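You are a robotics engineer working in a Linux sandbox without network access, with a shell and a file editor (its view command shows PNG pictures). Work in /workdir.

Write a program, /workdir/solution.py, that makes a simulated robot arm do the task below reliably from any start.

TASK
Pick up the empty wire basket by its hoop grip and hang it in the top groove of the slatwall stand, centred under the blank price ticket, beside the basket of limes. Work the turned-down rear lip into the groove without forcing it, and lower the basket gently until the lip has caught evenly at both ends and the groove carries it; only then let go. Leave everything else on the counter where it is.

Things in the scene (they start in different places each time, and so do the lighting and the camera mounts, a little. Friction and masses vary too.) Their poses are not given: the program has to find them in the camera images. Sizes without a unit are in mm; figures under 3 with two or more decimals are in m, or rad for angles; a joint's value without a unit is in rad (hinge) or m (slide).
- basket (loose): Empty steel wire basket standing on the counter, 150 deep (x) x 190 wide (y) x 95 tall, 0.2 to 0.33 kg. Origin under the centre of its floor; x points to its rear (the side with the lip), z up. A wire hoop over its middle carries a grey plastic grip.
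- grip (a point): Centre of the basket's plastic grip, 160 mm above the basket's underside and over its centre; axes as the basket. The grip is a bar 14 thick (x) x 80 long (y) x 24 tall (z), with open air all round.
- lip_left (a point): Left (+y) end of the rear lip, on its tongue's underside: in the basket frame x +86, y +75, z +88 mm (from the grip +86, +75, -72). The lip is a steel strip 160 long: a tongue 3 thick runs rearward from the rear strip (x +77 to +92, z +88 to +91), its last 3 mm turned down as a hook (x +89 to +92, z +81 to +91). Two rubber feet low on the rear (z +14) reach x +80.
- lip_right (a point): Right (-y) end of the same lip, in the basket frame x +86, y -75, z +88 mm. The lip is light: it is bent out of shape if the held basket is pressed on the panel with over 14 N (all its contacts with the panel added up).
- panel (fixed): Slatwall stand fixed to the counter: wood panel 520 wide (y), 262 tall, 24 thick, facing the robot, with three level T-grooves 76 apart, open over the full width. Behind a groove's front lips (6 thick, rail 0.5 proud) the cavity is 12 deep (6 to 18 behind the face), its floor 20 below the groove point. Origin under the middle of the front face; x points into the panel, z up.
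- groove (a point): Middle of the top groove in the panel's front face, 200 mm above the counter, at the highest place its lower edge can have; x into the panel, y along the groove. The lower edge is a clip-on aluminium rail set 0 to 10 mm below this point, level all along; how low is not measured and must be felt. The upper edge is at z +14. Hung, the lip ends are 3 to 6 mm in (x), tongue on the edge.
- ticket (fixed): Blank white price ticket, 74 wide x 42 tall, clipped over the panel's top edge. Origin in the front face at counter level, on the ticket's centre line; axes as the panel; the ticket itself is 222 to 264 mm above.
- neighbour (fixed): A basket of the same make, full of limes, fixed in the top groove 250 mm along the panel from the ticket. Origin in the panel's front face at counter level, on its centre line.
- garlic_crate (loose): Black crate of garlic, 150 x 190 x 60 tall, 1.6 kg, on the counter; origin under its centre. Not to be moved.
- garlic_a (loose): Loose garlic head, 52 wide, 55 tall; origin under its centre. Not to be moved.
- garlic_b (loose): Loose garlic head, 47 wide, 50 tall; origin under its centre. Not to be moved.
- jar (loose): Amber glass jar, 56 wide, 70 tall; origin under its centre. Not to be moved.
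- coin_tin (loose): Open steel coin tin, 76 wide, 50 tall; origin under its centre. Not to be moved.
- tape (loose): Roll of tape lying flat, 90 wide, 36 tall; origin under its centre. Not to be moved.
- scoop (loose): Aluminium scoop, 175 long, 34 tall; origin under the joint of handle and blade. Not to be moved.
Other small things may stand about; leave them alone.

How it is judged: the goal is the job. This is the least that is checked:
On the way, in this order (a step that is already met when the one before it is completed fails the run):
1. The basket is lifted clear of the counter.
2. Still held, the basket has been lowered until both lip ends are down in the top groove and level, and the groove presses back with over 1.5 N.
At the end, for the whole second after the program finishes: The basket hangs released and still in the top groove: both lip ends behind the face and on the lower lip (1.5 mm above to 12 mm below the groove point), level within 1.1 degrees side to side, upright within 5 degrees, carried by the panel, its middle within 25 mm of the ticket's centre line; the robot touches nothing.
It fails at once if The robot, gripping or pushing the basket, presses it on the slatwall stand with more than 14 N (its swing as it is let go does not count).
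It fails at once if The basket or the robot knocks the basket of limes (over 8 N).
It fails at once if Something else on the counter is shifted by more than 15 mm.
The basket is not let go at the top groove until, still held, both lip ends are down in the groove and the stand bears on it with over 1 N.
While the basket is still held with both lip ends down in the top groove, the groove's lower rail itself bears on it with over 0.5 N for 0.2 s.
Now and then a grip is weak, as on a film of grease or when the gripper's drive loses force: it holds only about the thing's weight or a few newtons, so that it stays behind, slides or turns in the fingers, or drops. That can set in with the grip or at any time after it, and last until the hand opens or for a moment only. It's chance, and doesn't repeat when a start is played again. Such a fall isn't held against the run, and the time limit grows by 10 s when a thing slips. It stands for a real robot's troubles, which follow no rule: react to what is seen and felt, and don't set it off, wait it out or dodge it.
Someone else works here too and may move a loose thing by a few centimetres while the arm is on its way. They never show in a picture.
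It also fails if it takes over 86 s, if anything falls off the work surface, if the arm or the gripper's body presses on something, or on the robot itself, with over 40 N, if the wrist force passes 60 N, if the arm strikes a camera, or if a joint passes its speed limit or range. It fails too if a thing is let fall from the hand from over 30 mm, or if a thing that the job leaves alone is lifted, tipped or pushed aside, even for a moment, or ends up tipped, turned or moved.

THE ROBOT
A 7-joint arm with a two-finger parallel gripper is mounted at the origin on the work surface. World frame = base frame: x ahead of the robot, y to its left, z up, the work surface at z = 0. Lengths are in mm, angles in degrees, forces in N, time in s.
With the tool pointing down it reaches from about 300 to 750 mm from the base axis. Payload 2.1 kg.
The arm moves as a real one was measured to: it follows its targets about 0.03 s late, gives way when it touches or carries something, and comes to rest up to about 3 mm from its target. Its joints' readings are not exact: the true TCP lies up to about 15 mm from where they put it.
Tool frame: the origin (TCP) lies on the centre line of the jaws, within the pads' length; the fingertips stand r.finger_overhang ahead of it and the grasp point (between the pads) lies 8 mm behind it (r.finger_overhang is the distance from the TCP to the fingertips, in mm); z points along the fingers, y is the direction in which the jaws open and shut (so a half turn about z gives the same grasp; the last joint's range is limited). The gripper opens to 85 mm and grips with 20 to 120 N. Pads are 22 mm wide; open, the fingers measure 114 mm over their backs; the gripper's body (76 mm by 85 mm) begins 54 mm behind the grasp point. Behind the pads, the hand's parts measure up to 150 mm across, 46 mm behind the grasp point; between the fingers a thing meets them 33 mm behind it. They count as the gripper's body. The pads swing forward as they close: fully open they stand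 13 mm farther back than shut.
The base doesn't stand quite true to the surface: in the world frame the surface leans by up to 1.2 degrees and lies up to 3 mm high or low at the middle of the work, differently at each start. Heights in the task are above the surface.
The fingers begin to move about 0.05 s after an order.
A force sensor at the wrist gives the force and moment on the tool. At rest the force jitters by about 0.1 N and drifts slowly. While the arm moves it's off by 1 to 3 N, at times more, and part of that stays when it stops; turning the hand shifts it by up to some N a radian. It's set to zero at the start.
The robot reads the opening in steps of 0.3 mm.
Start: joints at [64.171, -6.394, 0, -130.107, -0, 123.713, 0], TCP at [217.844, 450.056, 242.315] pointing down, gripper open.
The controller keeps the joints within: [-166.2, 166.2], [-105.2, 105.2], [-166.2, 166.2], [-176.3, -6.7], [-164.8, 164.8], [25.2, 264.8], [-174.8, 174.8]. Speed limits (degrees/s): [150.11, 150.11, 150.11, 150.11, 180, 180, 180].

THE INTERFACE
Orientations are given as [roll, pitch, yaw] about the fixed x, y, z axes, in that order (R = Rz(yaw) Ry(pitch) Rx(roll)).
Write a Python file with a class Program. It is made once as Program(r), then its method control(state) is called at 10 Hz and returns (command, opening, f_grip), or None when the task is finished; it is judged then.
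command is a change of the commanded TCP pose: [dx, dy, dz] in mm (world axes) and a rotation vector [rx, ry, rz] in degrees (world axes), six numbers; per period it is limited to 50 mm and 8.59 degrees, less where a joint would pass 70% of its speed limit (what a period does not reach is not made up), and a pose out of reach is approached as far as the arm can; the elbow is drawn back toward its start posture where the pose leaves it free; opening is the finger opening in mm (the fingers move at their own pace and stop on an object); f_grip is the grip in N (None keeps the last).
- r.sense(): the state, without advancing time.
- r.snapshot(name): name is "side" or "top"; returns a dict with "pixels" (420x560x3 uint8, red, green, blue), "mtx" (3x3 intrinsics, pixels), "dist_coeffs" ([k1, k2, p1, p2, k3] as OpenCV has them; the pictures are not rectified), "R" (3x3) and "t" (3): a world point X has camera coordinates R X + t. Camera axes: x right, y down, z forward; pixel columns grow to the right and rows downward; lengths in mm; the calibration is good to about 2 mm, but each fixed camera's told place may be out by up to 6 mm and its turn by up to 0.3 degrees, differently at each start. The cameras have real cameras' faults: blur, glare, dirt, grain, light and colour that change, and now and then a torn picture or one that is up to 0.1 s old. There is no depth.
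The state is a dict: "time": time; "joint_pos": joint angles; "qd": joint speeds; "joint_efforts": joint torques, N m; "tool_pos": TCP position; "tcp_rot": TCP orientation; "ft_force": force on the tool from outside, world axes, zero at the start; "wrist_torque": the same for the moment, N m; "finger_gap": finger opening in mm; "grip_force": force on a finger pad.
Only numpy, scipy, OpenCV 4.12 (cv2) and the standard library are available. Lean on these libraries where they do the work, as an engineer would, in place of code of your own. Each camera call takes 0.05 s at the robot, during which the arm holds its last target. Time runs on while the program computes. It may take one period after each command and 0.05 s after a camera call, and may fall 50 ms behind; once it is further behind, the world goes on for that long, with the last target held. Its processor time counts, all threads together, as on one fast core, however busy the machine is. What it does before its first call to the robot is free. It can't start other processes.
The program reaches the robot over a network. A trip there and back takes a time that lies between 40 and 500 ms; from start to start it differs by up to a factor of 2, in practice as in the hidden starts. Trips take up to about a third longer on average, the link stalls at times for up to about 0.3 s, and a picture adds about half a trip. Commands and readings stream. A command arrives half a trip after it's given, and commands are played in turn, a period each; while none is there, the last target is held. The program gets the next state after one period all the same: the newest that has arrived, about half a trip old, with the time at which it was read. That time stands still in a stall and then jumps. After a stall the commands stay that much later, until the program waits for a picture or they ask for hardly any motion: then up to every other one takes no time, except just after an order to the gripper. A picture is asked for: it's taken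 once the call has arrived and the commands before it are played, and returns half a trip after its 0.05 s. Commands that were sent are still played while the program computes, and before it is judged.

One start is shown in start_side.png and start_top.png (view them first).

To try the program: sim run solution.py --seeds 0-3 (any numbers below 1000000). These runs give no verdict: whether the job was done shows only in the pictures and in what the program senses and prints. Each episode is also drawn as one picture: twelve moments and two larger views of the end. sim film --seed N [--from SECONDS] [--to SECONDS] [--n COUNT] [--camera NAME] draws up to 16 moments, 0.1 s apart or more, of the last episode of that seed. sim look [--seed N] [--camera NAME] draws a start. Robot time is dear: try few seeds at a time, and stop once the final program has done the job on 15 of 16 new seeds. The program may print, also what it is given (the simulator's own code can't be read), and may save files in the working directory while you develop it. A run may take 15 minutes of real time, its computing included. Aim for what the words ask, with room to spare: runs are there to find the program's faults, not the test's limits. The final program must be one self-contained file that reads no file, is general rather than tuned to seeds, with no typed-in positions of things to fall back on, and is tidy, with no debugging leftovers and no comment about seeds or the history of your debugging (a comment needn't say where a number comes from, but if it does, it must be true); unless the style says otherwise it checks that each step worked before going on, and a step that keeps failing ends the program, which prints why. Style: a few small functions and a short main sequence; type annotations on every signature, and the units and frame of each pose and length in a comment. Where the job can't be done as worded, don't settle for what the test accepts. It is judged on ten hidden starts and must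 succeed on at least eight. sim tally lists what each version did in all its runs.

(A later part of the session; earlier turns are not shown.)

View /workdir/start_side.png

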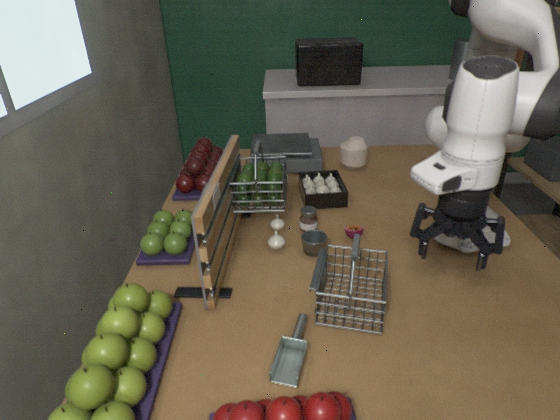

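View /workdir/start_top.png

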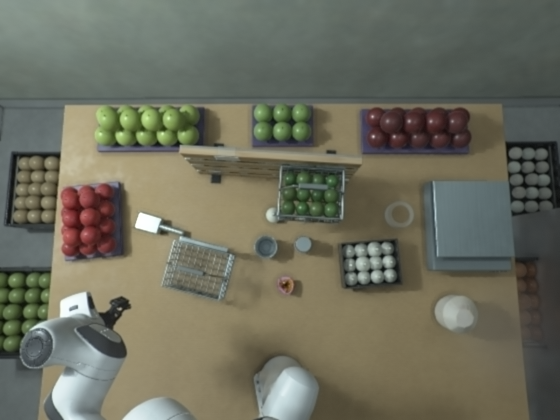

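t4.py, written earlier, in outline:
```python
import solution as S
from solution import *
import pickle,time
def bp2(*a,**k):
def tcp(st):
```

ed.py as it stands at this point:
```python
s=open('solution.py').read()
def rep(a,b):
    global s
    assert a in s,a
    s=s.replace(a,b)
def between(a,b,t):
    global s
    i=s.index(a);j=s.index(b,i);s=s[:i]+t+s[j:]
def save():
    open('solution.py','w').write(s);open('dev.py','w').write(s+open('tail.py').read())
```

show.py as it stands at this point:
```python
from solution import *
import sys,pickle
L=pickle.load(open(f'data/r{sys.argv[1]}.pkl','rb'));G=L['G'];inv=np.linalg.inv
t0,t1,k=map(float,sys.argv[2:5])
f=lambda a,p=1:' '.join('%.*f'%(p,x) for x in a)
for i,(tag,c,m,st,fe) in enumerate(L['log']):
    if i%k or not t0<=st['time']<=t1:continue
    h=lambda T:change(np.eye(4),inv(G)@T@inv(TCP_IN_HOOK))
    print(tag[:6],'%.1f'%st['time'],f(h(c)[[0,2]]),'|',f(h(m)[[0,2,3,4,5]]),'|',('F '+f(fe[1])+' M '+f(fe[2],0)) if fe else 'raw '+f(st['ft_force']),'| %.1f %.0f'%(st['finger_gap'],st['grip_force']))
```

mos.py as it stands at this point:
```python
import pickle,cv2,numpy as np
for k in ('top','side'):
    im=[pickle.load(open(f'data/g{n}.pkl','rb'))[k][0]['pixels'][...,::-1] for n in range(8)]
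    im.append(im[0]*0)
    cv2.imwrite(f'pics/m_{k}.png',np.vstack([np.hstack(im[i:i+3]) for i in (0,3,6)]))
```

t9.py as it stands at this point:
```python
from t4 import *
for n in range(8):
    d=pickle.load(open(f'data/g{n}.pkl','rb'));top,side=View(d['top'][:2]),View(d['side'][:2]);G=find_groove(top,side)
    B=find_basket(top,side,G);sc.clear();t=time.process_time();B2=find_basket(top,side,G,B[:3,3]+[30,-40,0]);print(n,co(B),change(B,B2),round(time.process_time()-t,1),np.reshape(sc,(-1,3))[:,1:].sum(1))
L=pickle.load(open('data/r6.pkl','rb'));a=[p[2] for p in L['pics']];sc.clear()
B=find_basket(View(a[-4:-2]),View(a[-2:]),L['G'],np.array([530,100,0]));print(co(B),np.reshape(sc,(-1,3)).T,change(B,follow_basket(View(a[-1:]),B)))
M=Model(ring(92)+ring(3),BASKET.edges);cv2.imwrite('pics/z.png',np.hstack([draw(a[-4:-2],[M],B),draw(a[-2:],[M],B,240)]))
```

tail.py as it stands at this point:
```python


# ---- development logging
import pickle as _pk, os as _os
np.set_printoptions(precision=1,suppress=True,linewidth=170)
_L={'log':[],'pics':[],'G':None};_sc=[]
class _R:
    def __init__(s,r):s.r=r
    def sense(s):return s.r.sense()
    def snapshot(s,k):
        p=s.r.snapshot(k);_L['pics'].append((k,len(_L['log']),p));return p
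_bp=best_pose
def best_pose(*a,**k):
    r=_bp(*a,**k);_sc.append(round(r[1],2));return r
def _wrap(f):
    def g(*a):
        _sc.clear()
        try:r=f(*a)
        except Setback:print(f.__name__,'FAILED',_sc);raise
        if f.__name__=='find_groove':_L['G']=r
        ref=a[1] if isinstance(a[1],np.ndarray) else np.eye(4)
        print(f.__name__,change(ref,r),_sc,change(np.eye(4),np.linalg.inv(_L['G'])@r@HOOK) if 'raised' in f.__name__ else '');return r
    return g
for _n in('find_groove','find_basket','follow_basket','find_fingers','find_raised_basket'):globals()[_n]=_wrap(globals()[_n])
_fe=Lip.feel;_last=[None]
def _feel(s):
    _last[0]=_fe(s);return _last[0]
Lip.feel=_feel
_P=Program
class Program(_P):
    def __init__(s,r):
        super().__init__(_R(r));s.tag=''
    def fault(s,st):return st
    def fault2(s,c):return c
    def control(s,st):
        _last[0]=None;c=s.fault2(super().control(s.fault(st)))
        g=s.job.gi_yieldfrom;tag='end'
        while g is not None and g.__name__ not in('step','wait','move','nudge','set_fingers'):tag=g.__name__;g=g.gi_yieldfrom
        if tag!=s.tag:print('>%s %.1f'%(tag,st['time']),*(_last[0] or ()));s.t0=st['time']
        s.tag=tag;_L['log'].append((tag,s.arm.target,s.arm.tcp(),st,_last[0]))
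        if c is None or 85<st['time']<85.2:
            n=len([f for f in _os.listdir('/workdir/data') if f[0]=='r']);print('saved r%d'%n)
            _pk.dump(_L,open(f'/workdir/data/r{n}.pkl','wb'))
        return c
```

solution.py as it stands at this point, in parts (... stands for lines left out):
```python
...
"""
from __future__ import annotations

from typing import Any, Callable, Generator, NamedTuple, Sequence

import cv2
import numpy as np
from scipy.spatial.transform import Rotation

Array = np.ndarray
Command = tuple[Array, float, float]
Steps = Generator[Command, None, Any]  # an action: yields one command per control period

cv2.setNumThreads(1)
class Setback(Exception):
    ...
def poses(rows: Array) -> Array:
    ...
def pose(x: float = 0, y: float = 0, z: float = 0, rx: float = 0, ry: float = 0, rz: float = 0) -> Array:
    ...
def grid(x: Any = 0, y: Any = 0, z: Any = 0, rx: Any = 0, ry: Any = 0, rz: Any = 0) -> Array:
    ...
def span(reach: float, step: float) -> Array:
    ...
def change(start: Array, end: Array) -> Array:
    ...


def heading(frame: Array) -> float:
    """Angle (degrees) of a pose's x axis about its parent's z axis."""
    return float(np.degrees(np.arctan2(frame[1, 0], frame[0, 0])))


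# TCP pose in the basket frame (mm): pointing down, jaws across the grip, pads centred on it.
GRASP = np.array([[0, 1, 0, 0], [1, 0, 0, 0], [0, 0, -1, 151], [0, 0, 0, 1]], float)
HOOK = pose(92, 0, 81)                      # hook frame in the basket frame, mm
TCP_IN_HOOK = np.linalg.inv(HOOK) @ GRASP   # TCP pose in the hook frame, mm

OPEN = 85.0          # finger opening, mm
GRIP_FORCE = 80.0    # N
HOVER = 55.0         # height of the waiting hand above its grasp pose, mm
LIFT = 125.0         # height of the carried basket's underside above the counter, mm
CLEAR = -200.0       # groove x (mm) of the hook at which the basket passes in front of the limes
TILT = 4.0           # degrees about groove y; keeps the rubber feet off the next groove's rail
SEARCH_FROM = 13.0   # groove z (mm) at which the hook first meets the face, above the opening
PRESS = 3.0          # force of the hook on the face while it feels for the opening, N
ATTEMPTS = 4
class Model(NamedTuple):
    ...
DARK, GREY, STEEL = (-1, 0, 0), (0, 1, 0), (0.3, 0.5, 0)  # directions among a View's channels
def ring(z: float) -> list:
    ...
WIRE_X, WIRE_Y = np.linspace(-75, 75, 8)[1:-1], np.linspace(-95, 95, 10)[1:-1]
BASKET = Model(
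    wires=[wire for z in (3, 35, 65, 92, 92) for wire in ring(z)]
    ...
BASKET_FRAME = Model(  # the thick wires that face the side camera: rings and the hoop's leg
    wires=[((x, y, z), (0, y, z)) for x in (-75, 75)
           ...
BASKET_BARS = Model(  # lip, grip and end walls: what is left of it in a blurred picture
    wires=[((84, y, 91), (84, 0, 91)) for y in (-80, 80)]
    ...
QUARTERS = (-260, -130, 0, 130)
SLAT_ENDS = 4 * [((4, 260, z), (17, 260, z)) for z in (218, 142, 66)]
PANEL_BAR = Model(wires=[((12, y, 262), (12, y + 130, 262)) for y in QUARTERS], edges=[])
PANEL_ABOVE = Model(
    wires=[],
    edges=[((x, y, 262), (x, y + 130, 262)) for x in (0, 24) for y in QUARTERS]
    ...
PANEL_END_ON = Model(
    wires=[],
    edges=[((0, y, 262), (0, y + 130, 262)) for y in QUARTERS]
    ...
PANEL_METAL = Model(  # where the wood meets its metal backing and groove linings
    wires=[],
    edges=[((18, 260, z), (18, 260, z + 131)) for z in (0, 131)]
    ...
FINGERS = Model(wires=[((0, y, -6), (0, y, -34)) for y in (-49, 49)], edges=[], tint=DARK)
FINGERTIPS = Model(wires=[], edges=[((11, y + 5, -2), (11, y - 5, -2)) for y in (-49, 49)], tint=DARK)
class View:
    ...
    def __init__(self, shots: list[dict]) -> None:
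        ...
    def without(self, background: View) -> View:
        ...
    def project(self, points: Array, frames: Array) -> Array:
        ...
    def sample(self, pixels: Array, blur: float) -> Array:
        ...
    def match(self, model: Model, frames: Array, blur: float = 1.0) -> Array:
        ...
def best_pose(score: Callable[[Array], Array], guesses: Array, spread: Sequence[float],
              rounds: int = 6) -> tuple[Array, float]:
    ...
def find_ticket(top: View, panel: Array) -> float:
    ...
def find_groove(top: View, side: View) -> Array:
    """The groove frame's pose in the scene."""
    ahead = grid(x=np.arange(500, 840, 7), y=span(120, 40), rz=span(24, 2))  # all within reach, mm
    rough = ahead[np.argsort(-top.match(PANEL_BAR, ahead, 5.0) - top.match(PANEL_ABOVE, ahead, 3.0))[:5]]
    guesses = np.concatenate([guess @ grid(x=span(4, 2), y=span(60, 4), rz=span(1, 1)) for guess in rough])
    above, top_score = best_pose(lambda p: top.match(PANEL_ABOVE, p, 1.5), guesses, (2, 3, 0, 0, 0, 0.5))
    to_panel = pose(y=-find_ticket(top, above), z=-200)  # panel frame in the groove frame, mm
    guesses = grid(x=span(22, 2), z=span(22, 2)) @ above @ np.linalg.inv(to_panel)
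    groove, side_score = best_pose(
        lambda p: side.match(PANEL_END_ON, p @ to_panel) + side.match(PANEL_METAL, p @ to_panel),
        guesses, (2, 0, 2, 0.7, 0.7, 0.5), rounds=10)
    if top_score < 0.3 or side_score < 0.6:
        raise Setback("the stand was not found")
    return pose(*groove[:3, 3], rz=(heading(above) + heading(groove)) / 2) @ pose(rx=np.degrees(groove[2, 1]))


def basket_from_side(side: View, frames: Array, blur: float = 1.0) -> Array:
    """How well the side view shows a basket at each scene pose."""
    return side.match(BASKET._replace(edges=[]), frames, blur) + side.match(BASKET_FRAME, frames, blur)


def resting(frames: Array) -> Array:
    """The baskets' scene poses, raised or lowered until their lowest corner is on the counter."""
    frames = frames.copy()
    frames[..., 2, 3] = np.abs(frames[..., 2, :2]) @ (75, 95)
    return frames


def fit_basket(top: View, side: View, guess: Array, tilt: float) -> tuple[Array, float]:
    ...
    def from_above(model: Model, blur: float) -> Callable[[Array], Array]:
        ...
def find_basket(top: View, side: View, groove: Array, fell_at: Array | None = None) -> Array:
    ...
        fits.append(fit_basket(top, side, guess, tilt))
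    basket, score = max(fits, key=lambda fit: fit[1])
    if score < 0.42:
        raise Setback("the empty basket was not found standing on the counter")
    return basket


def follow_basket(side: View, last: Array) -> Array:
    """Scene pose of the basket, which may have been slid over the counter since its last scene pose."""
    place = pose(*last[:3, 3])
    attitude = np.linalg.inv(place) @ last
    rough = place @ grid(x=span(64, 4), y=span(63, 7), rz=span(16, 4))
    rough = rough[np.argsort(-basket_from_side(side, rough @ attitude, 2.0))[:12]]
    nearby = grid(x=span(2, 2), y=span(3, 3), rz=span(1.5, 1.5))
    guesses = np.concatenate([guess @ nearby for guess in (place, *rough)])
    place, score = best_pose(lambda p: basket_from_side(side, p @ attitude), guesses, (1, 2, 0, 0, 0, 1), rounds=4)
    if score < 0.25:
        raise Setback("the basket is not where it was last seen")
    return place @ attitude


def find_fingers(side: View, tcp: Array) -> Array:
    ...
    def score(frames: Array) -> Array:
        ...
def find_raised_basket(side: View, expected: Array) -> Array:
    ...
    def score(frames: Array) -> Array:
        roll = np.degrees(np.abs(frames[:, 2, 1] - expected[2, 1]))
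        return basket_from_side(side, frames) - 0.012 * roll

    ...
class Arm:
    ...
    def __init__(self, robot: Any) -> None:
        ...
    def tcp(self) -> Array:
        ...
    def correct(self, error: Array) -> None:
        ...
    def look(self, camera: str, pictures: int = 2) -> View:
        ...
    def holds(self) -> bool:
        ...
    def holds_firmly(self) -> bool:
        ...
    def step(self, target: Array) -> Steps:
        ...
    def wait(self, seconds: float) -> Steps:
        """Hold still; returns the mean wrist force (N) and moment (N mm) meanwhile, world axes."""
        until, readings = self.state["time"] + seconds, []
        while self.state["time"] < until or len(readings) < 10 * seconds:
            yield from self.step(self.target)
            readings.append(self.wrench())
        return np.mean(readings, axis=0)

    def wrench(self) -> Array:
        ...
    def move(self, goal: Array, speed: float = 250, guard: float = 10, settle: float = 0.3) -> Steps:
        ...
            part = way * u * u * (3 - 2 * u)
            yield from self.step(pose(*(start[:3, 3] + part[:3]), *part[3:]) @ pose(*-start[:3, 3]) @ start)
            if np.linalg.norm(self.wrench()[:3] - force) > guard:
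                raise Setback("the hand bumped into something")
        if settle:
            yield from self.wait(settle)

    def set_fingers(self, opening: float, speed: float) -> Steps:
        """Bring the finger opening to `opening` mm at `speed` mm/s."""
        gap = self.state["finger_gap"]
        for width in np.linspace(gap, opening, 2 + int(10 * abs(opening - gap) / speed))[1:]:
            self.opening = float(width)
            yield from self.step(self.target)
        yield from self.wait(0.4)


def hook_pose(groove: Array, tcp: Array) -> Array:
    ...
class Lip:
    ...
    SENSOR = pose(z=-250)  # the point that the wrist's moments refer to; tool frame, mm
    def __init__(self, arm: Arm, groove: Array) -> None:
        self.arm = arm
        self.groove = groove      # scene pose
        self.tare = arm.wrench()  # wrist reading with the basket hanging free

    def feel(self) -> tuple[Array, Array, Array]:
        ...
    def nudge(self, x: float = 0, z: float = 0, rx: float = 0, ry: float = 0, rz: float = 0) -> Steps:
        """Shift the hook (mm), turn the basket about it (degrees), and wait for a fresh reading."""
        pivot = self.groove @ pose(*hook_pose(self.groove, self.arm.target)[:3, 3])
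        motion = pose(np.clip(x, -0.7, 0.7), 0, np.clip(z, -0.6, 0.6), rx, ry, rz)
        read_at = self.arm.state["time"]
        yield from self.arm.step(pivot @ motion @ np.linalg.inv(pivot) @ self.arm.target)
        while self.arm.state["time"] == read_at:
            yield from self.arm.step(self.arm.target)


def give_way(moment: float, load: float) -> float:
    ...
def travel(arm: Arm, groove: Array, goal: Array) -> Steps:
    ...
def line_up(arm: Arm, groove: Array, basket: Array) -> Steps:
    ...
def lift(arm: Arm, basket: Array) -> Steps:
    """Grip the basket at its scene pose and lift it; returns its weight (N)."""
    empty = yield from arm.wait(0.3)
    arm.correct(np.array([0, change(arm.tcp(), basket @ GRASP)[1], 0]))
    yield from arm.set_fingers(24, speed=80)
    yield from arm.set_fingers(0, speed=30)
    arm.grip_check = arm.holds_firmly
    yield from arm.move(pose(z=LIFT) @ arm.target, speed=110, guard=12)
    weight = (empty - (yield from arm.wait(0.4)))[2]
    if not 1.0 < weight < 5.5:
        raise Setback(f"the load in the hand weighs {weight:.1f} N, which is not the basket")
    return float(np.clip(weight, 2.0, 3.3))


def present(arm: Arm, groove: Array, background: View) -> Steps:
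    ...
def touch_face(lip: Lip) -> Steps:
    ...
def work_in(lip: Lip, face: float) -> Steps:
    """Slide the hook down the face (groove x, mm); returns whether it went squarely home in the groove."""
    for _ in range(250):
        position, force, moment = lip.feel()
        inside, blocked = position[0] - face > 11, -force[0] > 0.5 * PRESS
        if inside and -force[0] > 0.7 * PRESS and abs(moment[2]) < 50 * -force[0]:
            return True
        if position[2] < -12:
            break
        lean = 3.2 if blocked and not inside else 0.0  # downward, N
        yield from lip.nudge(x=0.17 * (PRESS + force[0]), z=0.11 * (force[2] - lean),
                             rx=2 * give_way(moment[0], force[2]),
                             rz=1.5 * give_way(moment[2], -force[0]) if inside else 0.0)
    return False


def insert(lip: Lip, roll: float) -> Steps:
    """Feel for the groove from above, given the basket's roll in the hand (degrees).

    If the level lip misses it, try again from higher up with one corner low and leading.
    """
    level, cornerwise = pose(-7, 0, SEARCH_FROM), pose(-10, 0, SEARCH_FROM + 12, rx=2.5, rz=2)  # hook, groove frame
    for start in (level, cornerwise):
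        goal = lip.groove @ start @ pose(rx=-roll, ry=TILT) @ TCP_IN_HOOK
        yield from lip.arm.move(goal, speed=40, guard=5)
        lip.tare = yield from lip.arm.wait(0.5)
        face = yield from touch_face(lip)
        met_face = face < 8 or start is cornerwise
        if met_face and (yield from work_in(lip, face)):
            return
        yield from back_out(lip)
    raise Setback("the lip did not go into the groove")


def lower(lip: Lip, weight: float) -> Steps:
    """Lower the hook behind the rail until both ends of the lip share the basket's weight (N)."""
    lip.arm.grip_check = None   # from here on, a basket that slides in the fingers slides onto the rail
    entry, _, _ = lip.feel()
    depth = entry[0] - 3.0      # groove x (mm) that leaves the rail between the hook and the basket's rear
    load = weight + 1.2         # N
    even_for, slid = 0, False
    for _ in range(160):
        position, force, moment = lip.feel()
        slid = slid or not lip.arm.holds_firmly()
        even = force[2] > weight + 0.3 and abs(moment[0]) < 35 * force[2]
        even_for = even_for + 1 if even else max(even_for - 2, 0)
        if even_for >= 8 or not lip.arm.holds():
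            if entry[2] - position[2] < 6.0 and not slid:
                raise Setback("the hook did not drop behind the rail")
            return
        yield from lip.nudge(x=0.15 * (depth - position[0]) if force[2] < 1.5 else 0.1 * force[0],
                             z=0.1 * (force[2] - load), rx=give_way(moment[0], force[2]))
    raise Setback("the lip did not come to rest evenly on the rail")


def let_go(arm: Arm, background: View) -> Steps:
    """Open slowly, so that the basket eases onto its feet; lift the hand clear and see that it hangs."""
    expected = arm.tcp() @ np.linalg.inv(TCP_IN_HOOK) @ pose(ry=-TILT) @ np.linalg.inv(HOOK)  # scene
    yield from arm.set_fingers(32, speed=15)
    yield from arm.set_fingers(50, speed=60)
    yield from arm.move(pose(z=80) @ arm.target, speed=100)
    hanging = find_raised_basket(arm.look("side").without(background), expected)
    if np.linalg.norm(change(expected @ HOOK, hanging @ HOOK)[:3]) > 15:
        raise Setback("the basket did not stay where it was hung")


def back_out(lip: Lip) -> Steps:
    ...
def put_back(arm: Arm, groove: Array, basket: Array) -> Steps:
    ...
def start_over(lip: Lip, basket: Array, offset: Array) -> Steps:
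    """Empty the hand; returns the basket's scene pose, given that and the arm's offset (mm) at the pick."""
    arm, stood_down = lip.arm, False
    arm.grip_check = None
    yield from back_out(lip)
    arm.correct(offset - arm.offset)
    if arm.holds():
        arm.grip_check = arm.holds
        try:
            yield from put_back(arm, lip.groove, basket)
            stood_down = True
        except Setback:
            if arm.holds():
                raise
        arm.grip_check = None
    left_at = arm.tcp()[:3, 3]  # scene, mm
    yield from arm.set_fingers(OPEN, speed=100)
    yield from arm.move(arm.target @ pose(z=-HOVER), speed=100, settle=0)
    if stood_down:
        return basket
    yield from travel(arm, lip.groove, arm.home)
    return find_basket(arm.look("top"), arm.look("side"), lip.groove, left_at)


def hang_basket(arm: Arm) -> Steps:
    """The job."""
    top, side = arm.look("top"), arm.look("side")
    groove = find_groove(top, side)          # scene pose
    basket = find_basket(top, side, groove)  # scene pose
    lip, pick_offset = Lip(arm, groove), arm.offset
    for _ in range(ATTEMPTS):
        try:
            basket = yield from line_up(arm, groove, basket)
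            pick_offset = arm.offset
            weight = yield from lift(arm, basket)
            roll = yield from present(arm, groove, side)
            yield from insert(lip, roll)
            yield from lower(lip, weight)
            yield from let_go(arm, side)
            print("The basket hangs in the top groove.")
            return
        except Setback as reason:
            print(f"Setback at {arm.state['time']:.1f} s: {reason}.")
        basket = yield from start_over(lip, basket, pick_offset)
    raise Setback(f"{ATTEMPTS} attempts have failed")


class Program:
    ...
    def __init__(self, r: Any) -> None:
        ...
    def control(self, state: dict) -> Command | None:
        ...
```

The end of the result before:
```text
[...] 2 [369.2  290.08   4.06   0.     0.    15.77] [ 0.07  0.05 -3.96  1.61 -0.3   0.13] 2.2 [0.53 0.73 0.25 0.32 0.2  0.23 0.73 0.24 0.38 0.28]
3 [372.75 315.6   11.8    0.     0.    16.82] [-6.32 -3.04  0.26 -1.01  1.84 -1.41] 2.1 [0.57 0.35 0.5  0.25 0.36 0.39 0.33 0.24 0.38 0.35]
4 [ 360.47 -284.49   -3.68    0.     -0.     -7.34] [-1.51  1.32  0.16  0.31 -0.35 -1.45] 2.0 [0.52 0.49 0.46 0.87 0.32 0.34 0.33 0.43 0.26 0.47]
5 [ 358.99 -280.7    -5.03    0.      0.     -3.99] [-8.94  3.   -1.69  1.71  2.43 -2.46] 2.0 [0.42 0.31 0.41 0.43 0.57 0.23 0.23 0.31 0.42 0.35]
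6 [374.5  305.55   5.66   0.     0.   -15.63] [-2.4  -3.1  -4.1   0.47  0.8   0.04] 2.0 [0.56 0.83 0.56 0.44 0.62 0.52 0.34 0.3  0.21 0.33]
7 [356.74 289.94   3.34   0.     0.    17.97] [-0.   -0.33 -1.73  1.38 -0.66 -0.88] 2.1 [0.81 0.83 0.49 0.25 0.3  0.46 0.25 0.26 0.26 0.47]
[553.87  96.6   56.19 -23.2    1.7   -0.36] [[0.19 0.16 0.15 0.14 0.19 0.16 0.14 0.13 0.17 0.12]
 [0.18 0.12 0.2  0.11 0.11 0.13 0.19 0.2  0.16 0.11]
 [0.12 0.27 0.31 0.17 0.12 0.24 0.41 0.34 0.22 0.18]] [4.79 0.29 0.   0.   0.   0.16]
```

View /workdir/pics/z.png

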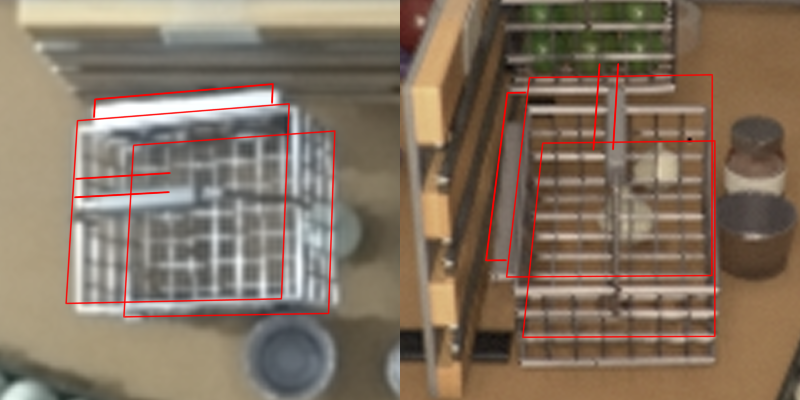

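```bash
cd /workdir; cat > t10.py <<'E'
from t4 import *
from scipy.optimize import differential_evolution as de
import sys
def fallen(top,side,at,seed,blur,strat,pop,it,F):
    turns = grid(rx=span(24, 8), ry=span(24, 6), rz=span(30, 10))
    places = pose(at[0],at[1]) @ grid(x=span(99, 9), y=span(135, 15))
    rims=(places[:, None] @ turns).reshape(-1, 4, 4)
    s=top.match(BASKET_BARS,resting(rims@pose(z=-92)),4.0)
    rims=rims[np.argsort(-s)[:pop]]
    rng=np.random.default_rng(seed)
    init=np.c_[rims[:,:2,3],rng.uniform(-12,12,pop),Rotation.from_matrix(rims[:,:3,:3]).as_rotvec(degrees=True),rng.uniform(-8,8,pop)]
    init+=rng.uniform(-1,1,init.shape)*[4,7,0,4,3,5,0]
    def fr(v):
        a=resting(poses(v[:,:6])@pose(z=-92));b=a.copy();b[:,0,3]+=v[:,6];b[:,2,3]+=v[:,2];return a,b
    def cost(v,blur):
        a,b=fr(v.T);return -(top.match(BASKET,a,blur)+.5*top.match(BASKET_BARS,a,3.)+basket_from_side(side,b,blur))
    r=de(cost,[(at[0]-110,at[0]+110),(at[1]-150,at[1]+150),(-14,14),(-30,30),(-30,30),(-40,40),(-11,11)],args=(blur,),init=init,strategy=strat,maxiter=it,mutation=F,recombination=.9,vectorized=True,updating='deferred',polish=False,seed=seed,tol=.003)
    return fr(r.x[None])[1][0],-r.fun
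C=[]
for n in (0,1,3,5):
    d=pickle.load(open(f'data/g{n}.pkl','rb'));top,side=View(d['top'][:2]),View(d['side'][:2]);G=find_groove(top,side)
    B=find_basket(top,side,G);C.append((top,side,B[:3,3]+[30,-40,0],B))
L=pickle.load(open('data/r6.pkl','rb'));a=[p[2] for p in L['pics']]
C.append((View(a[-4:-2]),View(a[-2:]),np.array([530,100,0]),np.eye(4)))
cfg=eval(sys.argv[1])
for top,side,at,B in C:
    for seed in range(3):
        t=time.process_time();H,s=fallen(top,side,at,seed,*cfg);print(change(B@pose(z=160),H@pose(z=160)).round(0).astype(int),round(s,2),end=' | ')
    print(round(time.process_time()-t,1))
E
export OMP_NUM_THREADS=1 OPENBLAS_NUM_THREADS=1; i=0; for c in "1.5,'randtobest1bin',200,80,(.3,.8)" "2.,'randtobest1bin',200,80,(.3,.8)" "1.5,'rand1bin',120,150,(.2,.5)" "2.,'rand1bin',120,150,(.2,.5)"; do i=$((i+1)); (echo $c; python3 t10.py "$c") > /tmp/o$i & done; wait; cat /tmp/o?
```

```text
1.5,'randtobest1bin',200,80,(.3,.8)
[-1 -5 -5  2  0  0] 1.05 | [-1 -5 -5  2  0  0] 1.05 | [-1 -5 -5  2  0  0] 1.05 | 1.5
[ 0 -1  0  0  1  0] 0.84 | [ 0 -1  0  0  1  0] 0.85 | [ 0 -1  0  0  1  0] 0.85 | 1.5
[ -5 -13 -13   1   1  -1] 0.9 | [ -4 -13 -13   1   1  -1] 0.9 | [ -5 -13 -12   1   1  -1] 0.9 | 1.5
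[  0 -10  -6   1   0   0] 0.86 | [  0 -10  -6   1   0   0] 0.86 | [  0 -10  -6   1   0   0] 0.86 | 1.5
[553 146  20 -17  -2   3] 1.15 | [553 146  20 -17  -2   3] 1.15 | [553 146  20 -17  -2   3] 1.15 | 1.7
2.,'randtobest1bin',200,80,(.3,.8)
[-1 -5 -5  2  1  0] 1.11 | [ -4 -14 -14   1   0   0] 1.08 | [-1 -5 -5  2  0  0] 1.11 | 1.5
[ 2  4  5 -4  2  0] 0.86 | [ 2  4  5 -4  2  0] 0.86 | [ 2  4  4 -4  2  0] 0.86 | 1.4
[-1 -3 -3  1  1 -1] 0.93 | [-1 -3 -2  1  1 -1] 0.93 | [-1 -3 -2  1  1 -1] 0.93 | 1.6
[ 0 -5 -4  1  0  0] 0.87 | [  0 -10  -6   1   0   0] 0.88 | [  0 -10  -6   1   0   0] 0.88 | 1.4
[554 138  14 -17  -2   3] 1.15 | [553 146  20 -17  -2   3] 1.14 | [553 146  20 -17  -2   3] 1.14 | 1.6
1.5,'rand1bin',120,150,(.2,.5)
[-1 -5 -5  2  0  0] 1.05 | [-1 -5 -5  2  0  0] 1.05 | [-1 -4 -5  2  0  0] 1.05 | 1.4
[0 0 0 0 1 0] 0.85 | [ 1 -1  0  0  1  0] 0.85 | [ 0 -1  0  0  1  0] 0.84 | 1.6
[-1 -3 -3  1  1 -1] 0.87 | [ -4 -13 -12   1   1  -1] 0.9 | [ -5 -13 -13   1   1  -1] 0.9 | 1.8
[  0 -10  -6   1   0   0] 0.86 | [  0 -10  -6   1   0   0] 0.86 | [  0 -10  -6   1   0   0] 0.86 | 1.6
[553 146  20 -17  -2   3] 1.15 | [553 146  20 -17  -2   3] 1.15 | [553 146  20 -17  -2   3] 1.15 | 2.1
2.,'rand1bin',120,150,(.2,.5)
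[-1 -5 -5  2  0  0] 1.11 | [-1 -5 -4  2  0  0] 1.11 | [-1 -5 -5  2  0  0] 1.11 | 1.4
[ 2  4  4 -4  2  0] 0.86 | [ 2  4  5 -4  2  0] 0.86 | [ 2  4  5 -4  2  0] 0.86 | 1.5
[ -4 -12 -12   0   1  -1] 0.94 | [ -5 -13 -13   1   1  -1] 0.94 | [-1 -3 -2  1  1 -1] 0.93 | 1.4
[  0 -10  -6   1   0   0] 0.88 | [  0 -10  -6   1   0   0] 0.88 | [  0 -10  -6   1   0   0] 0.89 | 1.7
[553 146  20 -17  -2   3] 1.14 | [554 138  14 -17  -2   3] 1.15 | [554 138  14 -17  -2   3] 1.15 | 1.8
```

```bash
cd /workdir; python3 - <<'E'
from ed import *
rep("from scipy.spatial","from scipy.optimize import differential_evolution\nfrom scipy.spatial")
between("def resting(","def follow_basket",'''def in_the_open(groove: Array, frames: Array) -> Array:
    """Which of the scene poses put a basket neither in the stand nor where the limes hang."""
    x, y = (np.linalg.inv(groove) @ frames[:, :, 3].T)[:2]  # groove frame, mm
    return (x < -200) | ((x < -70) & (abs(y) < 130))


def fit_basket(top: View, side: View, guess: Array) -> tuple[Array, float]:
    """Scene pose of an upright basket near a guessed one, and its score in the two views together."""
    rough, _ = best_pose(lambda p: top.match(BASKET_BARS, p, 3.0), guess[None], (4, 6, 0, 0, 0, 4), rounds=4)
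    guesses = rough @ grid(x=span(6, 3), y=span(15, 3), rz=span(3, 1.5))
    above, top_score = best_pose(lambda p: top.match(BASKET, p), guesses, (1.5, 1.5, 0, 0, 0, 1), rounds=4)
    guesses = grid(x=span(20, 2), z=span(20, 2)) @ above
    basket, side_score = best_pose(lambda p: basket_from_side(side, p), guesses, (1, 0, 1, 0, 0, 0.7), rounds=4)
    return basket, top_score + side_score


def find_basket(top: View, side: View, groove: Array) -> Array:
    """Scene pose of the empty basket, standing anywhere in reach on the counter, which leans as the groove does."""
    guesses = grid(x=np.arange(220, 660, 9), y=span(450, 12), rx=roll_of(groove), rz=span(45, 10))
    guesses = guesses[in_the_open(groove, guesses)]
    scores = top.match(BASKET_BARS, guesses, 4.0)
    fits = []
    for _ in range(5):
        guess = guesses[scores.argmax()]
        scores[np.linalg.norm(guesses[:, :3, 3] - guess[:3, 3], axis=1) < 50] = -1
        fits.append(fit_basket(top, side, guess))
    basket, score = max(fits, key=lambda fit: fit[1])
    if score < 0.42:
        raise Setback("the empty basket was not found")
    return basket


def find_fallen_basket(top: View, side: View, groove: Array, fell_at: Array) -> Array:
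    """Scene pose of a basket that fell near a point (scene, mm) and may be leaning on something."""
    def resting(rims: Array) -> Array:
        frames = pose(*fell_at) @ rims @ pose(z=-92)
        frames[:, 2, 3] = np.abs(frames[:, 2, :2]) @ (75, 95)  # lowest corner on the counter
        return frames

    def in_both_views(rows: Array) -> tuple[Array, Array]:
        """Rows: the rim's x, y from fell_at; the side camera's z error; rotation; its x error (mm, degrees)."""
        above, beside = resting(poses(rows[:, :6])), resting(poses(rows[:, :6]))
        beside[:, [0, 2], 3] += rows[:, [6, 2]]
        return above, beside

    def cost(columns: Array) -> Array:
        above, beside = in_both_views(columns.T)
        score = 2 * top.match(BASKET, above) + top.match(BASKET_BARS, above, 3.0) + basket_from_side(side, beside, 1.5)
        return -score * in_the_open(groove, above)

    rims = grid(x=span(99, 9), y=span(135, 15), rx=span(24, 8), ry=span(24, 6), rz=span(30, 10))
    frames = resting(rims)
    rims = rims[np.argsort(-top.match(BASKET_BARS, frames, 4.0) * in_the_open(groove, frames))[:200]]
    starts = np.array([[*change(np.eye(4), rim), 0] for rim in rims])
    starts += np.random.default_rng(0).uniform(-1, 1, starts.shape) * (4, 7, 12, 4, 3, 5, 8)
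    fit = differential_evolution(
        cost, [(-reach, reach) for reach in (110, 150, 14, 32, 32, 40, 12)], init=starts, rng=0,
        strategy="randtobest1bin", mutation=(0.3, 0.8), recombination=0.9, maxiter=80, tol=0.003,
        vectorized=True, updating="deferred", polish=False)
    if -fit.fun < 0.7:
        raise Setback("the fallen basket was not found with its grip upward")
    return in_both_views(fit.x[None])[1][0]


''')
rep("# TCP pose in the basket frame",'''def roll_of(frames: Array) -> Any:
    """Small angle (degrees) by which the y axis of a pose, or of each of many, rises above level."""
    return np.degrees(frames[..., 2, 1])


# TCP pose in the basket frame''')
rep("pose(rx=np.degrees(groove[2, 1]))","pose(rx=roll_of(groove))")
rep("""        roll = np.degrees(np.abs(frames[:, 2, 1] - expected[2, 1]))
        return basket_from_side(side, frames) - 0.012 * roll""","""        return basket_from_side(side, frames) - 0.012 * np.abs(roll_of(frames) - roll_of(expected))""")
rep('return find_basket(arm.look("top")','return find_fallen_basket(arm.look("top")')
import re
t=open('tail.py').read().replace("'find_basket',","'find_basket','find_fallen_basket',");open('tail.py','w').write(t)
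save()
E
sed -i 's/B2=find_basket/B2=find_fallen_basket/; s/,np.reshape(sc,(-1,3))\[:,1:\].sum(1)//; s/^B=find_basket/B=find_fallen_basket/' t9.py; python3 t9.py
cat > f_roll.py <<'E'

_ins=insert
def insert(lip,roll):
    yield from _ins(lip,roll+ROLL)
E
(cat dev.py f_drop.py; echo XDROP=-36) > d1.py; (cat dev.py f_drop.py; echo XDROP=-215) > d2.py; (cat dev.py f_roll.py; echo ROLL=-3.5) > d3.py
sim run d1.py --seeds 3; sim run d2.py --seeds 4; sim run d3.py --seeds 6
```

```text
0 [342.27 304.95   9.56   0.96   0.02  12.23] [-0.4  -0.83 -2.28  0.5   0.16  0.03] 1.9
1 [ 358.23 -294.77    8.17    0.05   -0.    -12.06] [-2.34 -0.15 -0.47  0.17  0.82 -0.59] 1.8
2 [368.96 291.24   2.06   1.06  -0.01  16.  ] [ 0.55 -0.44 -1.    0.37 -0.28 -0.17] 1.8
3 [372.47 315.52  11.15   0.3   -0.    16.76] [-0.95 -0.18  0.67 -0.37  0.18 -0.78] 1.6
4 [ 360.58 -284.39   -3.31   -0.29   -0.01   -7.28] [ 1.55 -0.38 -0.96  0.55 -0.92 -0.15] 1.5
5 [ 358.94 -280.18   -6.66    0.59   -0.     -4.07] [-0.98 -5.9  -3.74  0.64  0.41  0.38] 2.0
6 [374.34 305.04   5.53  -0.28  -0.   -15.69] [-0.08  2.33  0.41  1.07  0.19  0.04] 1.9
7 [356.14 290.43   2.92   1.03  -0.02  17.16] [ 0.95 -0.52 -0.66  0.19 -0.83  0.04] 2.0
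[559.86 100.15  27.19 -16.87  -1.95   3.02] [] [-0.02 -0.13  0.   -0.    0.    0.04]
seed 3: ran (76.05 s, 4.42 s of it while the program computed)
  peaks (forces smoothed over 0.04 s; joint_speed as a share of its limit): {'wrist_N': 5.44, 'joint_speed': 0.25}; upsets: ['basket was moved 25 mm at 4.6 s']
  printed:
    find_groove [667.2 100.6 203.   -0.3  -0.    0.7] [0.56, 1.17] 
    find_basket [ 360.5 -284.4   -3.3   -0.3   -0.    -7.3] [0.27, 0.22, 0.65, 0.19, 0.16, 0.37, 0.12, 0.09, 0.11, 0.11, 0.06, 0.13, 0.15, 0.12, 0.26] 
    >travel 0.0
    find_fingers [-3.7 -0.   4.3  0.   0.   0. ] [0.79] 
    follow_basket [-12.9  22.3   0.    0.   -0.   -0.1] [0.63] 
    find_fingers [-0.1  0.  -0.   0.   0.   0. ] [1.07] 
    follow_basket [ 0.1 -0.1  0.  -0.  -0.   0. ] [0.63] 
    >line_up 8.0
    follow_basket [0.  0.2 0.  0.  0.  0.1] [0.63] 
    >lift 10.4
    Setback at 14.1 s: the grip has gone weak.
    >put_back 14.1 [-232.5 -370.9 -125.9] [-0.2 -0.  -0.2] [-102.6 -238.    40. ]
    >start_over 14.4
    >travel 16.7
    find_fingers [-0.2  0.  -0.1  0.   0.   0. ] [1.01] 
    follow_basket [-0.4 -0.3  0.  -0.  -0.  -0.4] [0.64] 
    >line_up 17.4
    follow_basket [-0.1  0.1  0.   0.  -0.  -0. ] [0.64] 
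    >lift 19.9
    >travel 26.1
    Setback at 29.8 s: the grip has gone weak.
    >start_over 30.3
    >travel 32.7
    find_fallen_basket [558.7  93.1  27.8 -17.4  -2.3   6.9] [] 
    find_fingers [-0.  -0.3 -3.   0.   0.   0. ] [0.84] 
    follow_basket [-0.3 -0.1  0.   0.  -0.  -0.2] [0.66] 
    >line_up 42.6
    follow_basket [-0.1 -0.2  0.  -0.   0.  -0. ] [0.56] 
    >lift 45.1
    >travel 51.4
    find_raised_basket [ 0.8 -0.   0.8  0.1  0.3 -0.1] [0.58] [-32.5   0.1  11.1   0.1   4.2  -0.1]
    >insert 52.6
    >touch_face 55.4 [-6.4  0.5 11.3] [0. 0. 0.] [-11.3   6.6   0.5]
    >work_in 57.1 [-0.9  0.8 11. ] [-2.  -0.3  0.4] [ 46.8  41.3 171.7]
    >lower 63.0 [14.8  0.9  2.9] [-2.5  0.3  0.2] [-93.7 -42.4 114.7]
    >let_go 69.5 [ 12.6   0.8 -15.2] [-0.1 -0.1  4.1] [ 52.4 133.4 -10.2]
    find_raised_basket [-3.6  0.1 -5.   0.5 -1.2 -0.8] [0.6] [  7.4  -1.1 -18.3   0.5  -1.3  -0.2]
    The basket hangs in the top groove.
    >end 74.0
    saved r11
seed 3 drawn, picture: /workdir/pics/film_21_3.png
1 run
seed 4: ran (61.23 s, 4.15 s of it while the program computed)
  peaks (forces smoothed over 0.04 s; joint_speed as a share of its limit): {'wrist_N': 5.52, 'joint_speed': 0.32}
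  printed:
    find_groove [720.8 132.7 198.8   0.3  -0.   -5.6] [0.57, 1.06] 
    find_basket [372.6 315.6  11.4   0.3  -0.   16.8] [0.24, 0.25, 0.45, 0.18, 0.12, 0.18, 0.12, 0.09, 0.16, 0.12, 0.12, 0.2, 0.11, 0.05, 0.2] 
    >travel 0.0
    find_fingers [1.  0.3 1.  0.  0.  0. ] [1.02] 
    follow_basket [ 0.   0.1  0.  -0.  -0.  -0. ] [0.45] 
    >line_up 3.6
    follow_basket [-0.1  0.2  0.   0.  -0.  -0.1] [0.43] 
    >lift 6.3
    >travel 12.9
    Setback at 14.0 s: the grip has gone weak.
    >start_over 14.5
    >travel 17.0
    find_fallen_basket [425.3 160.6  25.5 -15.6   1.1  -2.8] [] 
    find_fingers [0. 0. 0. 0. 0. 0.] [0.76] 
    follow_basket [ 0.1  0.1  0.  -0.  -0.   0.1] [0.85] 
    >line_up 24.2
    follow_basket [-0.3 -0.1  0.  -0.  -0.  -0.2] [0.76] 
    >lift 26.7
    >travel 33.2
    find_raised_basket [-3.8 -0.  -1.8  0.4  0.3  0.1] [0.65] [-37.6  -0.3   8.9   0.5   4.3   0. ]
    >insert 34.8
    >touch_face 38.0 [-6.5  0.8 11.3] [-0.  -0.1 -0. ] [ 38.4 -13.2   0.8]
    >work_in 40.1 [ 0.5  0.7 11.2] [-2.3  0.1  0.8] [-41.5 -55.3 -22.2]
    >lower 48.1 [17.3  0.3 -0.3] [-2.1 -0.2  0.6] [-3.4 41.1 90. ]
    >let_go 54.7 [ 15.    0.3 -18.3] [-0.3 -0.   3.9] [-46.9  79.9  -0.5]
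    find_raised_basket [-2.2 -0.2 -1.1  0.1 -0.9 -0.1] [0.76] [ 11.5  -0.6 -18.   -0.3  -0.9  -0.1]
    The basket hangs in the top groove.
    >end 59.1
    saved r12
seed 4 drawn, picture: /workdir/pics/film_22_4.png
1 run
seed 6: ran (69.98 s, 2.17 s of it while the program computed)
  peaks (forces smoothed over 0.04 s; joint_speed as a share of its limit): {'wrist_N': 5.08, 'joint_speed': 0.27}
  printed:
    find_groove [ 687.8 -138.8  202.    -0.2    0.    -1.5] [0.57, 1.09] 
    find_basket [374.4 305.1   5.5  -0.2  -0.  -15.6] [0.36, 0.19, 0.52, 0.18, 0.11, 0.22, 0.11, 0.04, 0.04, 0.17, 0.15, 0.41, 0.19, 0.1, 0.29] 
    >travel 0.0
    find_fingers [-3.8 -0.1 -0.5  0.   0.   0. ] [1.07] 
    follow_basket [-0.1 -0.1  0.   0.   0.   0. ] [0.54] 
    >line_up 3.4
    follow_basket [-0.  0.  0. -0.  0. -0.] [0.53] 
    >lift 6.0
    >travel 12.4
    find_raised_basket [-0.6 -0.  -3.7  1.5  0.   1.1] [0.3] [-34.1   0.6   6.8   1.6   4.    1.1]
    >insert 16.9
    >touch_face 19.8 [-6.2  0.9 11. ] [-0.  -0.1  0.1] [ 20.3 -11.3   5.1]
    >work_in 22.0 [ 0.8  0.9 10.9] [-1.8  0.1  0.1] [-28.4 -24.9  31.4]
    >back_out 30.7 [  2.6   0.8 -12.1] [-3.   0.2  0.8] [-63.2  11.1   9.3]
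    >insert 32.8 [ -5.4   0.5 -13.2] [ 0.3  0.4 -0.3] [-110.5   47.8  -10.7]
    >touch_face 35.2 [-8.8 -0.4 22.6] [ 0.   0.1 -0. ] [-21.3  -0.4  -7.2]
    >work_in 37.3 [-1.1  0.1 23.1] [-1.9 -0.2  0.6] [ 17.6  32.3 -45.8]
    >lower 52.4 [17.9 -0.1 -3. ] [-2.5  0.  -0.1] [128.   83.4 -47.9]
    >let_go 63.5 [ 16.7   0.1 -13. ] [ 0.2 -0.4  4.2] [-39.9 201.7 -16.4]
    find_raised_basket [-4.2 -0.  -1.5  0.7 -1.   0.1] [0.32] [ 11.1  -1.  -12.9   0.1  -1.1   0.2]
    The basket hangs in the top groove.
    >end 67.9
    saved r13
seed 6 drawn, picture: /workdir/pics/film_23_6.png
1 run
```

```bash
cd /workdir; python3 show.py 13 52 64 6; python3 - <<'E'
from ed import *
rep("hanging free\n","hanging free\n        self.slid = False         # whether the grip has slackened since the basket was last sighted\n")
rep("            yield from self.arm.step(self.arm.target)\n","            yield from self.arm.step(self.arm.target)\n        self.slid = self.slid or not self.arm.holds_firmly()\n")
rep("""        lean = 3.2 if blocked and not inside else 0.0  # downward, N
        yield from lip.nudge(x=0.17 * (PRESS + force[0]), z=0.11 * (force[2] - lean),
""","""        if position[0] - face > 4:
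            lip.arm.grip_check = lip.arm.holds  # with the hook over the rail, going on beats going back
        lean = 3.2 if blocked and not inside else 0.0  # downward, N
        rise = 0.11 * (force[2] - lean)                # mm
        yield from lip.nudge(x=0.17 * (PRESS + force[0]), z=min(rise, 0.0) if lip.slid else rise,
""")
between("def insert(","    If the level lip",'''def insert(lip: Lip, background: View) -> Steps:
    """Carry the basket to the stand and feel for the groove from above.

''')
rep("        goal = lip.groove @ start","        lip.arm.grip_check, lip.slid = lip.arm.holds_firmly, False\n        roll = yield from present(lip.arm, lip.groove, background)\n        goal = lip.groove @ start")
rep("""            roll = yield from present(arm, groove, side)
            yield from insert(lip, roll)""","            yield from insert(lip, side)")
rep("    even_for, slid = 0, False\n","    even_for = 0                # periods\n")
rep("        slid = slid or not lip.arm.holds_firmly()\n","")
rep("and not slid:","and not lip.slid:")
rep("def set_fingers(self, opening: float, speed: float)","def set_fingers(self, opening: float, speed: float, settle: float = 0.4)")
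rep("            yield from self.step(self.target)\n        yield from self.wait(0.4)","            yield from self.step(self.target)\n        if settle:\n            yield from self.wait(settle)")
rep("set_fingers(24, speed=80)","set_fingers(30, speed=80, settle=0)")
rep("set_fingers(32, speed=15)","set_fingers(32, speed=15, settle=0)")
save()
E
cat > f_loose.py <<'E'

_P2=Program
class Program(_P2):
    done=0
    def fault2(s,c):
        if c is None:return c
        if s.tag=='work_in' and hook_pose(_L['G'],s.arm.tcp())[0,3]>8 and not s.done:s.done=1
        if s.done==1 and s.arm.opening>0:s.done=2
        return (c[0],14.4,c[2]) if s.done==1 else c
_lg=let_go;_de=differential_evolution
def differential_evolution(*a,**k):
    r=_de(*a,**k);print('DE',r.fun);return r
def let_go(arm,bg):
    yield from _lg(arm,bg)
    at=arm.tcp()[:3,3]
    yield from travel(arm,_L['G'],arm.home)
    try:find_fallen_basket(arm.look('top'),arm.look('side'),_L['G'],at)
    except Setback:pass
E
cat dev.py f_loose.py > d1.py; sim run d1.py --seeds 7; python3 show.py 14 22 36 4
```

```text
lower 52.4 20.1 -0.8 | 17.9 -3.0 1.4 4.3 0.4 | F -2.5 0.0 -0.1 M 128 83 -48 | 13.2 78
lower 53.0 17.4 -3.3 | 17.7 -3.8 1.4 4.4 0.3 | F -1.3 0.4 0.2 M 1 94 -15 | 13.2 78
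lower 53.6 15.0 -5.6 | 17.3 -6.5 1.4 4.2 0.2 | F 0.3 0.0 0.9 M 90 119 6 | 13.2 78
lower 54.2 14.1 -8.0 | 15.3 -8.8 1.4 4.2 0.2 | F 0.3 0.3 0.2 M 18 108 -6 | 13.2 78
lower 54.8 14.0 -10.0 | 15.3 -9.8 1.4 4.1 0.2 | F 0.3 0.1 2.2 M 4 144 3 | 13.2 78
lower 55.4 14.0 -10.6 | 15.7 -10.2 1.4 4.0 0.2 | F 0.1 0.2 3.6 M -127 148 -17 | 13.2 79
lower 56.0 14.0 -11.0 | 15.9 -10.3 1.4 3.9 0.2 | F -0.1 -0.2 4.0 M -166 145 -14 | 13.2 79
lower 56.6 14.0 -11.2 | 16.0 -10.5 1.3 3.9 0.2 | F -0.0 -0.3 4.1 M -160 117 -6 | 13.2 79
lower 57.2 14.0 -11.4 | 16.0 -10.7 1.1 3.9 0.2 | F 0.1 -0.3 3.9 M -160 144 -10 | 13.2 79
lower 57.8 14.1 -11.7 | 16.0 -10.9 0.9 3.9 0.2 | F 0.0 -0.1 3.9 M -206 149 -30 | 13.2 79
lower 58.4 14.1 -12.0 | 16.0 -11.2 0.7 3.9 0.2 | F 0.0 -0.0 4.1 M -203 158 -28 | 13.2 79
lower 59.0 14.1 -12.2 | 16.1 -11.5 0.5 3.9 0.2 | F -0.1 -0.1 3.8 M -176 100 -21 | 13.2 79
lower 59.6 14.2 -12.6 | 16.1 -11.7 0.3 3.9 0.2 | F 0.0 -0.2 3.9 M -159 150 -31 | 13.2 79
lower 60.2 14.3 -12.8 | 16.2 -12.0 0.1 3.9 0.1 | F 0.3 -0.2 4.2 M -153 235 -5 | 13.2 79
lower 60.8 14.5 -13.1 | 16.3 -12.2 -0.0 3.9 0.1 | F 0.1 -0.2 4.0 M -134 179 -19 | 13.2 79
lower 61.4 14.6 -13.3 | 16.5 -12.4 -0.2 3.9 0.1 | F 0.0 -0.2 4.1 M -116 150 -15 | 13.2 79
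lower 62.0 14.6 -13.5 | 16.6 -12.6 -0.3 3.9 0.1 | F -0.1 -0.0 4.1 M -153 119 -28 | 13.2 79
lower 62.6 14.6 -13.7 | 16.6 -12.8 -0.5 3.9 0.1 | F 0.1 -0.0 4.1 M -154 186 -34 | 13.2 79
lower 63.2 14.7 -13.9 | 16.6 -12.9 -0.6 3.9 0.1 | F 0.1 -0.2 4.1 M -78 193 -23 | 13.2 79
let_go 63.8 14.7 -14.0 | 15.0 -14.8 -0.7 4.1 0.1 | raw -4.0 0.1 0.1 | 14.6 2
seed 7: ran (40.97 s, 3.63 s of it while the program computed)
  peaks (forces smoothed over 0.04 s; joint_speed as a share of its limit): {'wrist_N': 4.42, 'joint_speed': 0.32}
  printed:
    find_groove [702.6 157.4 204.5   1.   -0.   -3.3] [0.55, 1.01] 
    find_basket [356.1 290.4   2.9   1.   -0.   17.2] [0.29, 0.23, 0.53, 0.21, 0.15, 0.27, 0.15, 0.1, 0.13, 0.18, 0.07, 0.06, 0.1, 0.05, 0.04] 
    >travel 0.0
    find_fingers [ 2.8  0.2 -0.3  0.   0.   0. ] [1.05] 
    follow_basket [ 0.  0.  0. -0. -0. -0.] [0.54] 
    >line_up 3.6
    follow_basket [ 0.1 -0.   0.  -0.  -0.   0.1] [0.53] 
    >lift 6.2
    >travel 12.7
    find_raised_basket [-5.   0.1 -4.3  0.1  0.6 -0. ] [0.59] [-37.9   0.4   5.2   0.2   4.6  -0. ]
    >insert 15.2
    >touch_face 18.3 [-6.5  0.8 11.1] [-0.1 -0.   0. ] [ 10.1 -30.   -3.6]
    >work_in 19.8 [-1.6  0.8 10.9] [-1.9 -0.1  0.1] [  9.9 -47.1 -24.3]
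    >lower 26.0 [15.7  0.3  3.2] [-2.3  0.6  2.4] [-20.5  27.5 -55.3]
    >let_go 28.3 [14.4  0.4  2. ] [-0.6  0.2  4.1] [ 22.7 177.1 -37.7]
    find_raised_basket [ -4.2  -0.1 -14.5  -0.2  -1.2  -1.1] [0.62] [  8.4  -1.8 -10.6   0.2  -1.3  -1.2]
    >travel 32.1
    DE -0.6154400840325103
    find_fallen_basket FAILED []
    The basket hangs in the top groove.
    >end 37.0
    saved r14
seed 7 drawn, picture: /workdir/pics/film_24_7.png
1 run
work_i 22.1 3.8 7.3 | 0.6 6.0 -0.1 4.5 -0.1 | F -3.0 -0.2 0.6 M 37 77 -86 | 13.2 78
work_i 22.5 3.7 6.1 | 0.6 4.9 -0.1 4.5 -0.0 | F -3.0 -0.3 0.6 M 83 79 -85 | 13.2 78
work_i 22.9 3.7 5.0 | 0.6 3.8 -0.0 4.5 -0.0 | F -3.0 0.2 0.7 M -57 85 -103 | 13.2 78
work_i 23.3 4.2 4.0 | 2.6 2.6 -0.1 4.2 -0.0 | F -0.2 -0.4 -1.1 M 128 -52 15 | 13.2 78
work_i 23.7 6.1 4.0 | 4.4 2.3 -0.0 4.0 -0.1 | F -0.1 -0.3 -0.2 M 74 -35 18 | 13.2 78
work_i 24.1 8.2 3.9 | 7.0 2.1 0.0 3.9 -0.1 | F -0.1 -0.3 -0.2 M 78 -31 31 | 13.2 78
work_i 24.5 10.3 3.8 | 9.2 1.9 -0.0 3.9 -0.1 | F 0.2 -0.1 -0.9 M 77 15 -0 | 13.7 34
work_i 24.9 12.6 3.7 | 11.5 2.7 -0.0 3.8 -0.2 | F 0.1 -0.3 1.4 M 100 95 16 | 14.6 4
work_i 25.3 14.6 3.7 | 14.0 2.8 0.0 3.8 -0.1 | F 0.0 -0.0 1.4 M 54 69 6 | 14.6 3
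work_i 25.7 16.4 3.7 | 15.3 2.9 0.0 3.9 -0.1 | F -1.1 0.2 2.1 M 72 151 -14 | 14.6 2
lower 26.1 16.3 3.3 | 15.7 3.2 0.2 4.0 -0.1 | F -2.4 0.4 2.7 M -3 81 -38 | 14.6 1
lower 26.5 15.3 2.7 | 15.6 3.1 0.2 4.0 -0.1 | F -2.6 0.0 3.0 M 43 79 -12 | 14.6 2
lower 26.9 14.3 2.4 | 15.0 2.5 0.2 4.1 -0.1 | F -1.9 -0.2 3.7 M 54 181 17 | 14.6 4
lower 27.3 13.7 1.9 | 14.7 2.3 0.3 4.0 -0.1 | F -1.1 -0.1 3.5 M 52 135 -10 | 14.6 5
lower 27.7 13.4 1.6 | 14.6 2.2 0.3 4.0 -0.1 | F -0.9 0.0 3.8 M 36 146 -9 | 14.6 6
lower 28.1 13.0 1.4 | 14.4 2.0 0.3 3.9 -0.1 | F -0.8 0.1 4.0 M 37 115 -23 | 14.6 7
let_go 28.5 13.0 1.3 | 14.4 2.0 0.3 3.9 -0.1 | raw -1.0 0.6 1.2 | 14.6 8
let_go 28.9 13.0 1.3 | 13.3 0.4 0.3 4.0 -0.1 | raw -0.6 0.4 -0.5 | 21.0 0
let_go 29.3 13.0 1.3 | 13.3 0.4 0.3 4.0 -0.1 | raw -0.6 0.3 -0.7 | 26.6 0
let_go 29.7 13.0 1.3 | 13.4 0.5 0.3 4.0 -0.1 | raw -0.7 0.3 -0.5 | 32.5 0
let_go 30.1 13.0 1.3 | 13.9 0.9 0.4 3.9 -0.2 | raw -0.3 0.2 0.0 | 50.1 0
let_go 30.5 13.0 9.6 | 13.9 0.9 0.4 3.9 -0.1 | raw -0.4 0.2 0.1 | 50.1 0
let_go 30.9 13.0 37.3 | 14.8 17.1 0.5 3.7 -0.1 | raw -0.1 0.1 -0.2 | 50.1 0
let_go 31.3 13.0 67.3 | 14.7 47.0 0.5 3.7 -0.0 | raw -0.4 0.3 0.4 | 50.1 0
let_go 31.7 13.0 81.3 | 13.7 75.3 0.5 3.7 -0.0 | raw -0.3 0.1 0.4 | 50.1 0
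travel 32.1 10.2 81.3 | 13.8 81.3 0.5 3.8 -0.0 | raw -0.3 0.2 0.1 | 50.1 0
travel 33.2 -42.3 81.3 | 0.6 80.9 0.4 4.2 -0.0 | raw 0.5 0.1 -0.5 | 50.1 0
travel 33.6 -125.0 81.3 | -69.8 82.4 0.3 4.2 0.0 | raw -0.4 -0.0 -0.1 | 50.1 0
travel 34.0 -189.7 81.3 | -148.6 82.2 0.3 4.2 0.0 | raw -0.4 0.1 -0.6 | 50.1 0
travel 34.4 -204.1 79.0 | -197.8 82.1 0.3 4.0 0.0 | raw -0.5 0.4 -0.3 | 50.1 0
travel 34.8 -232.8 62.7 | -208.5 75.4 0.3 3.9 -1.2 | raw -0.2 -0.6 -0.1 | 50.1 0
travel 35.2 -279.5 36.7 | -244.7 55.6 -0.0 3.2 -4.9 | raw 0.3 -0.7 -0.7 | 50.1 0
travel 35.6 -333.1 7.4 | -297.0 28.1 -0.3 2.0 -10.3 | raw -0.4 0.2 0.5 | 50.1 0
```

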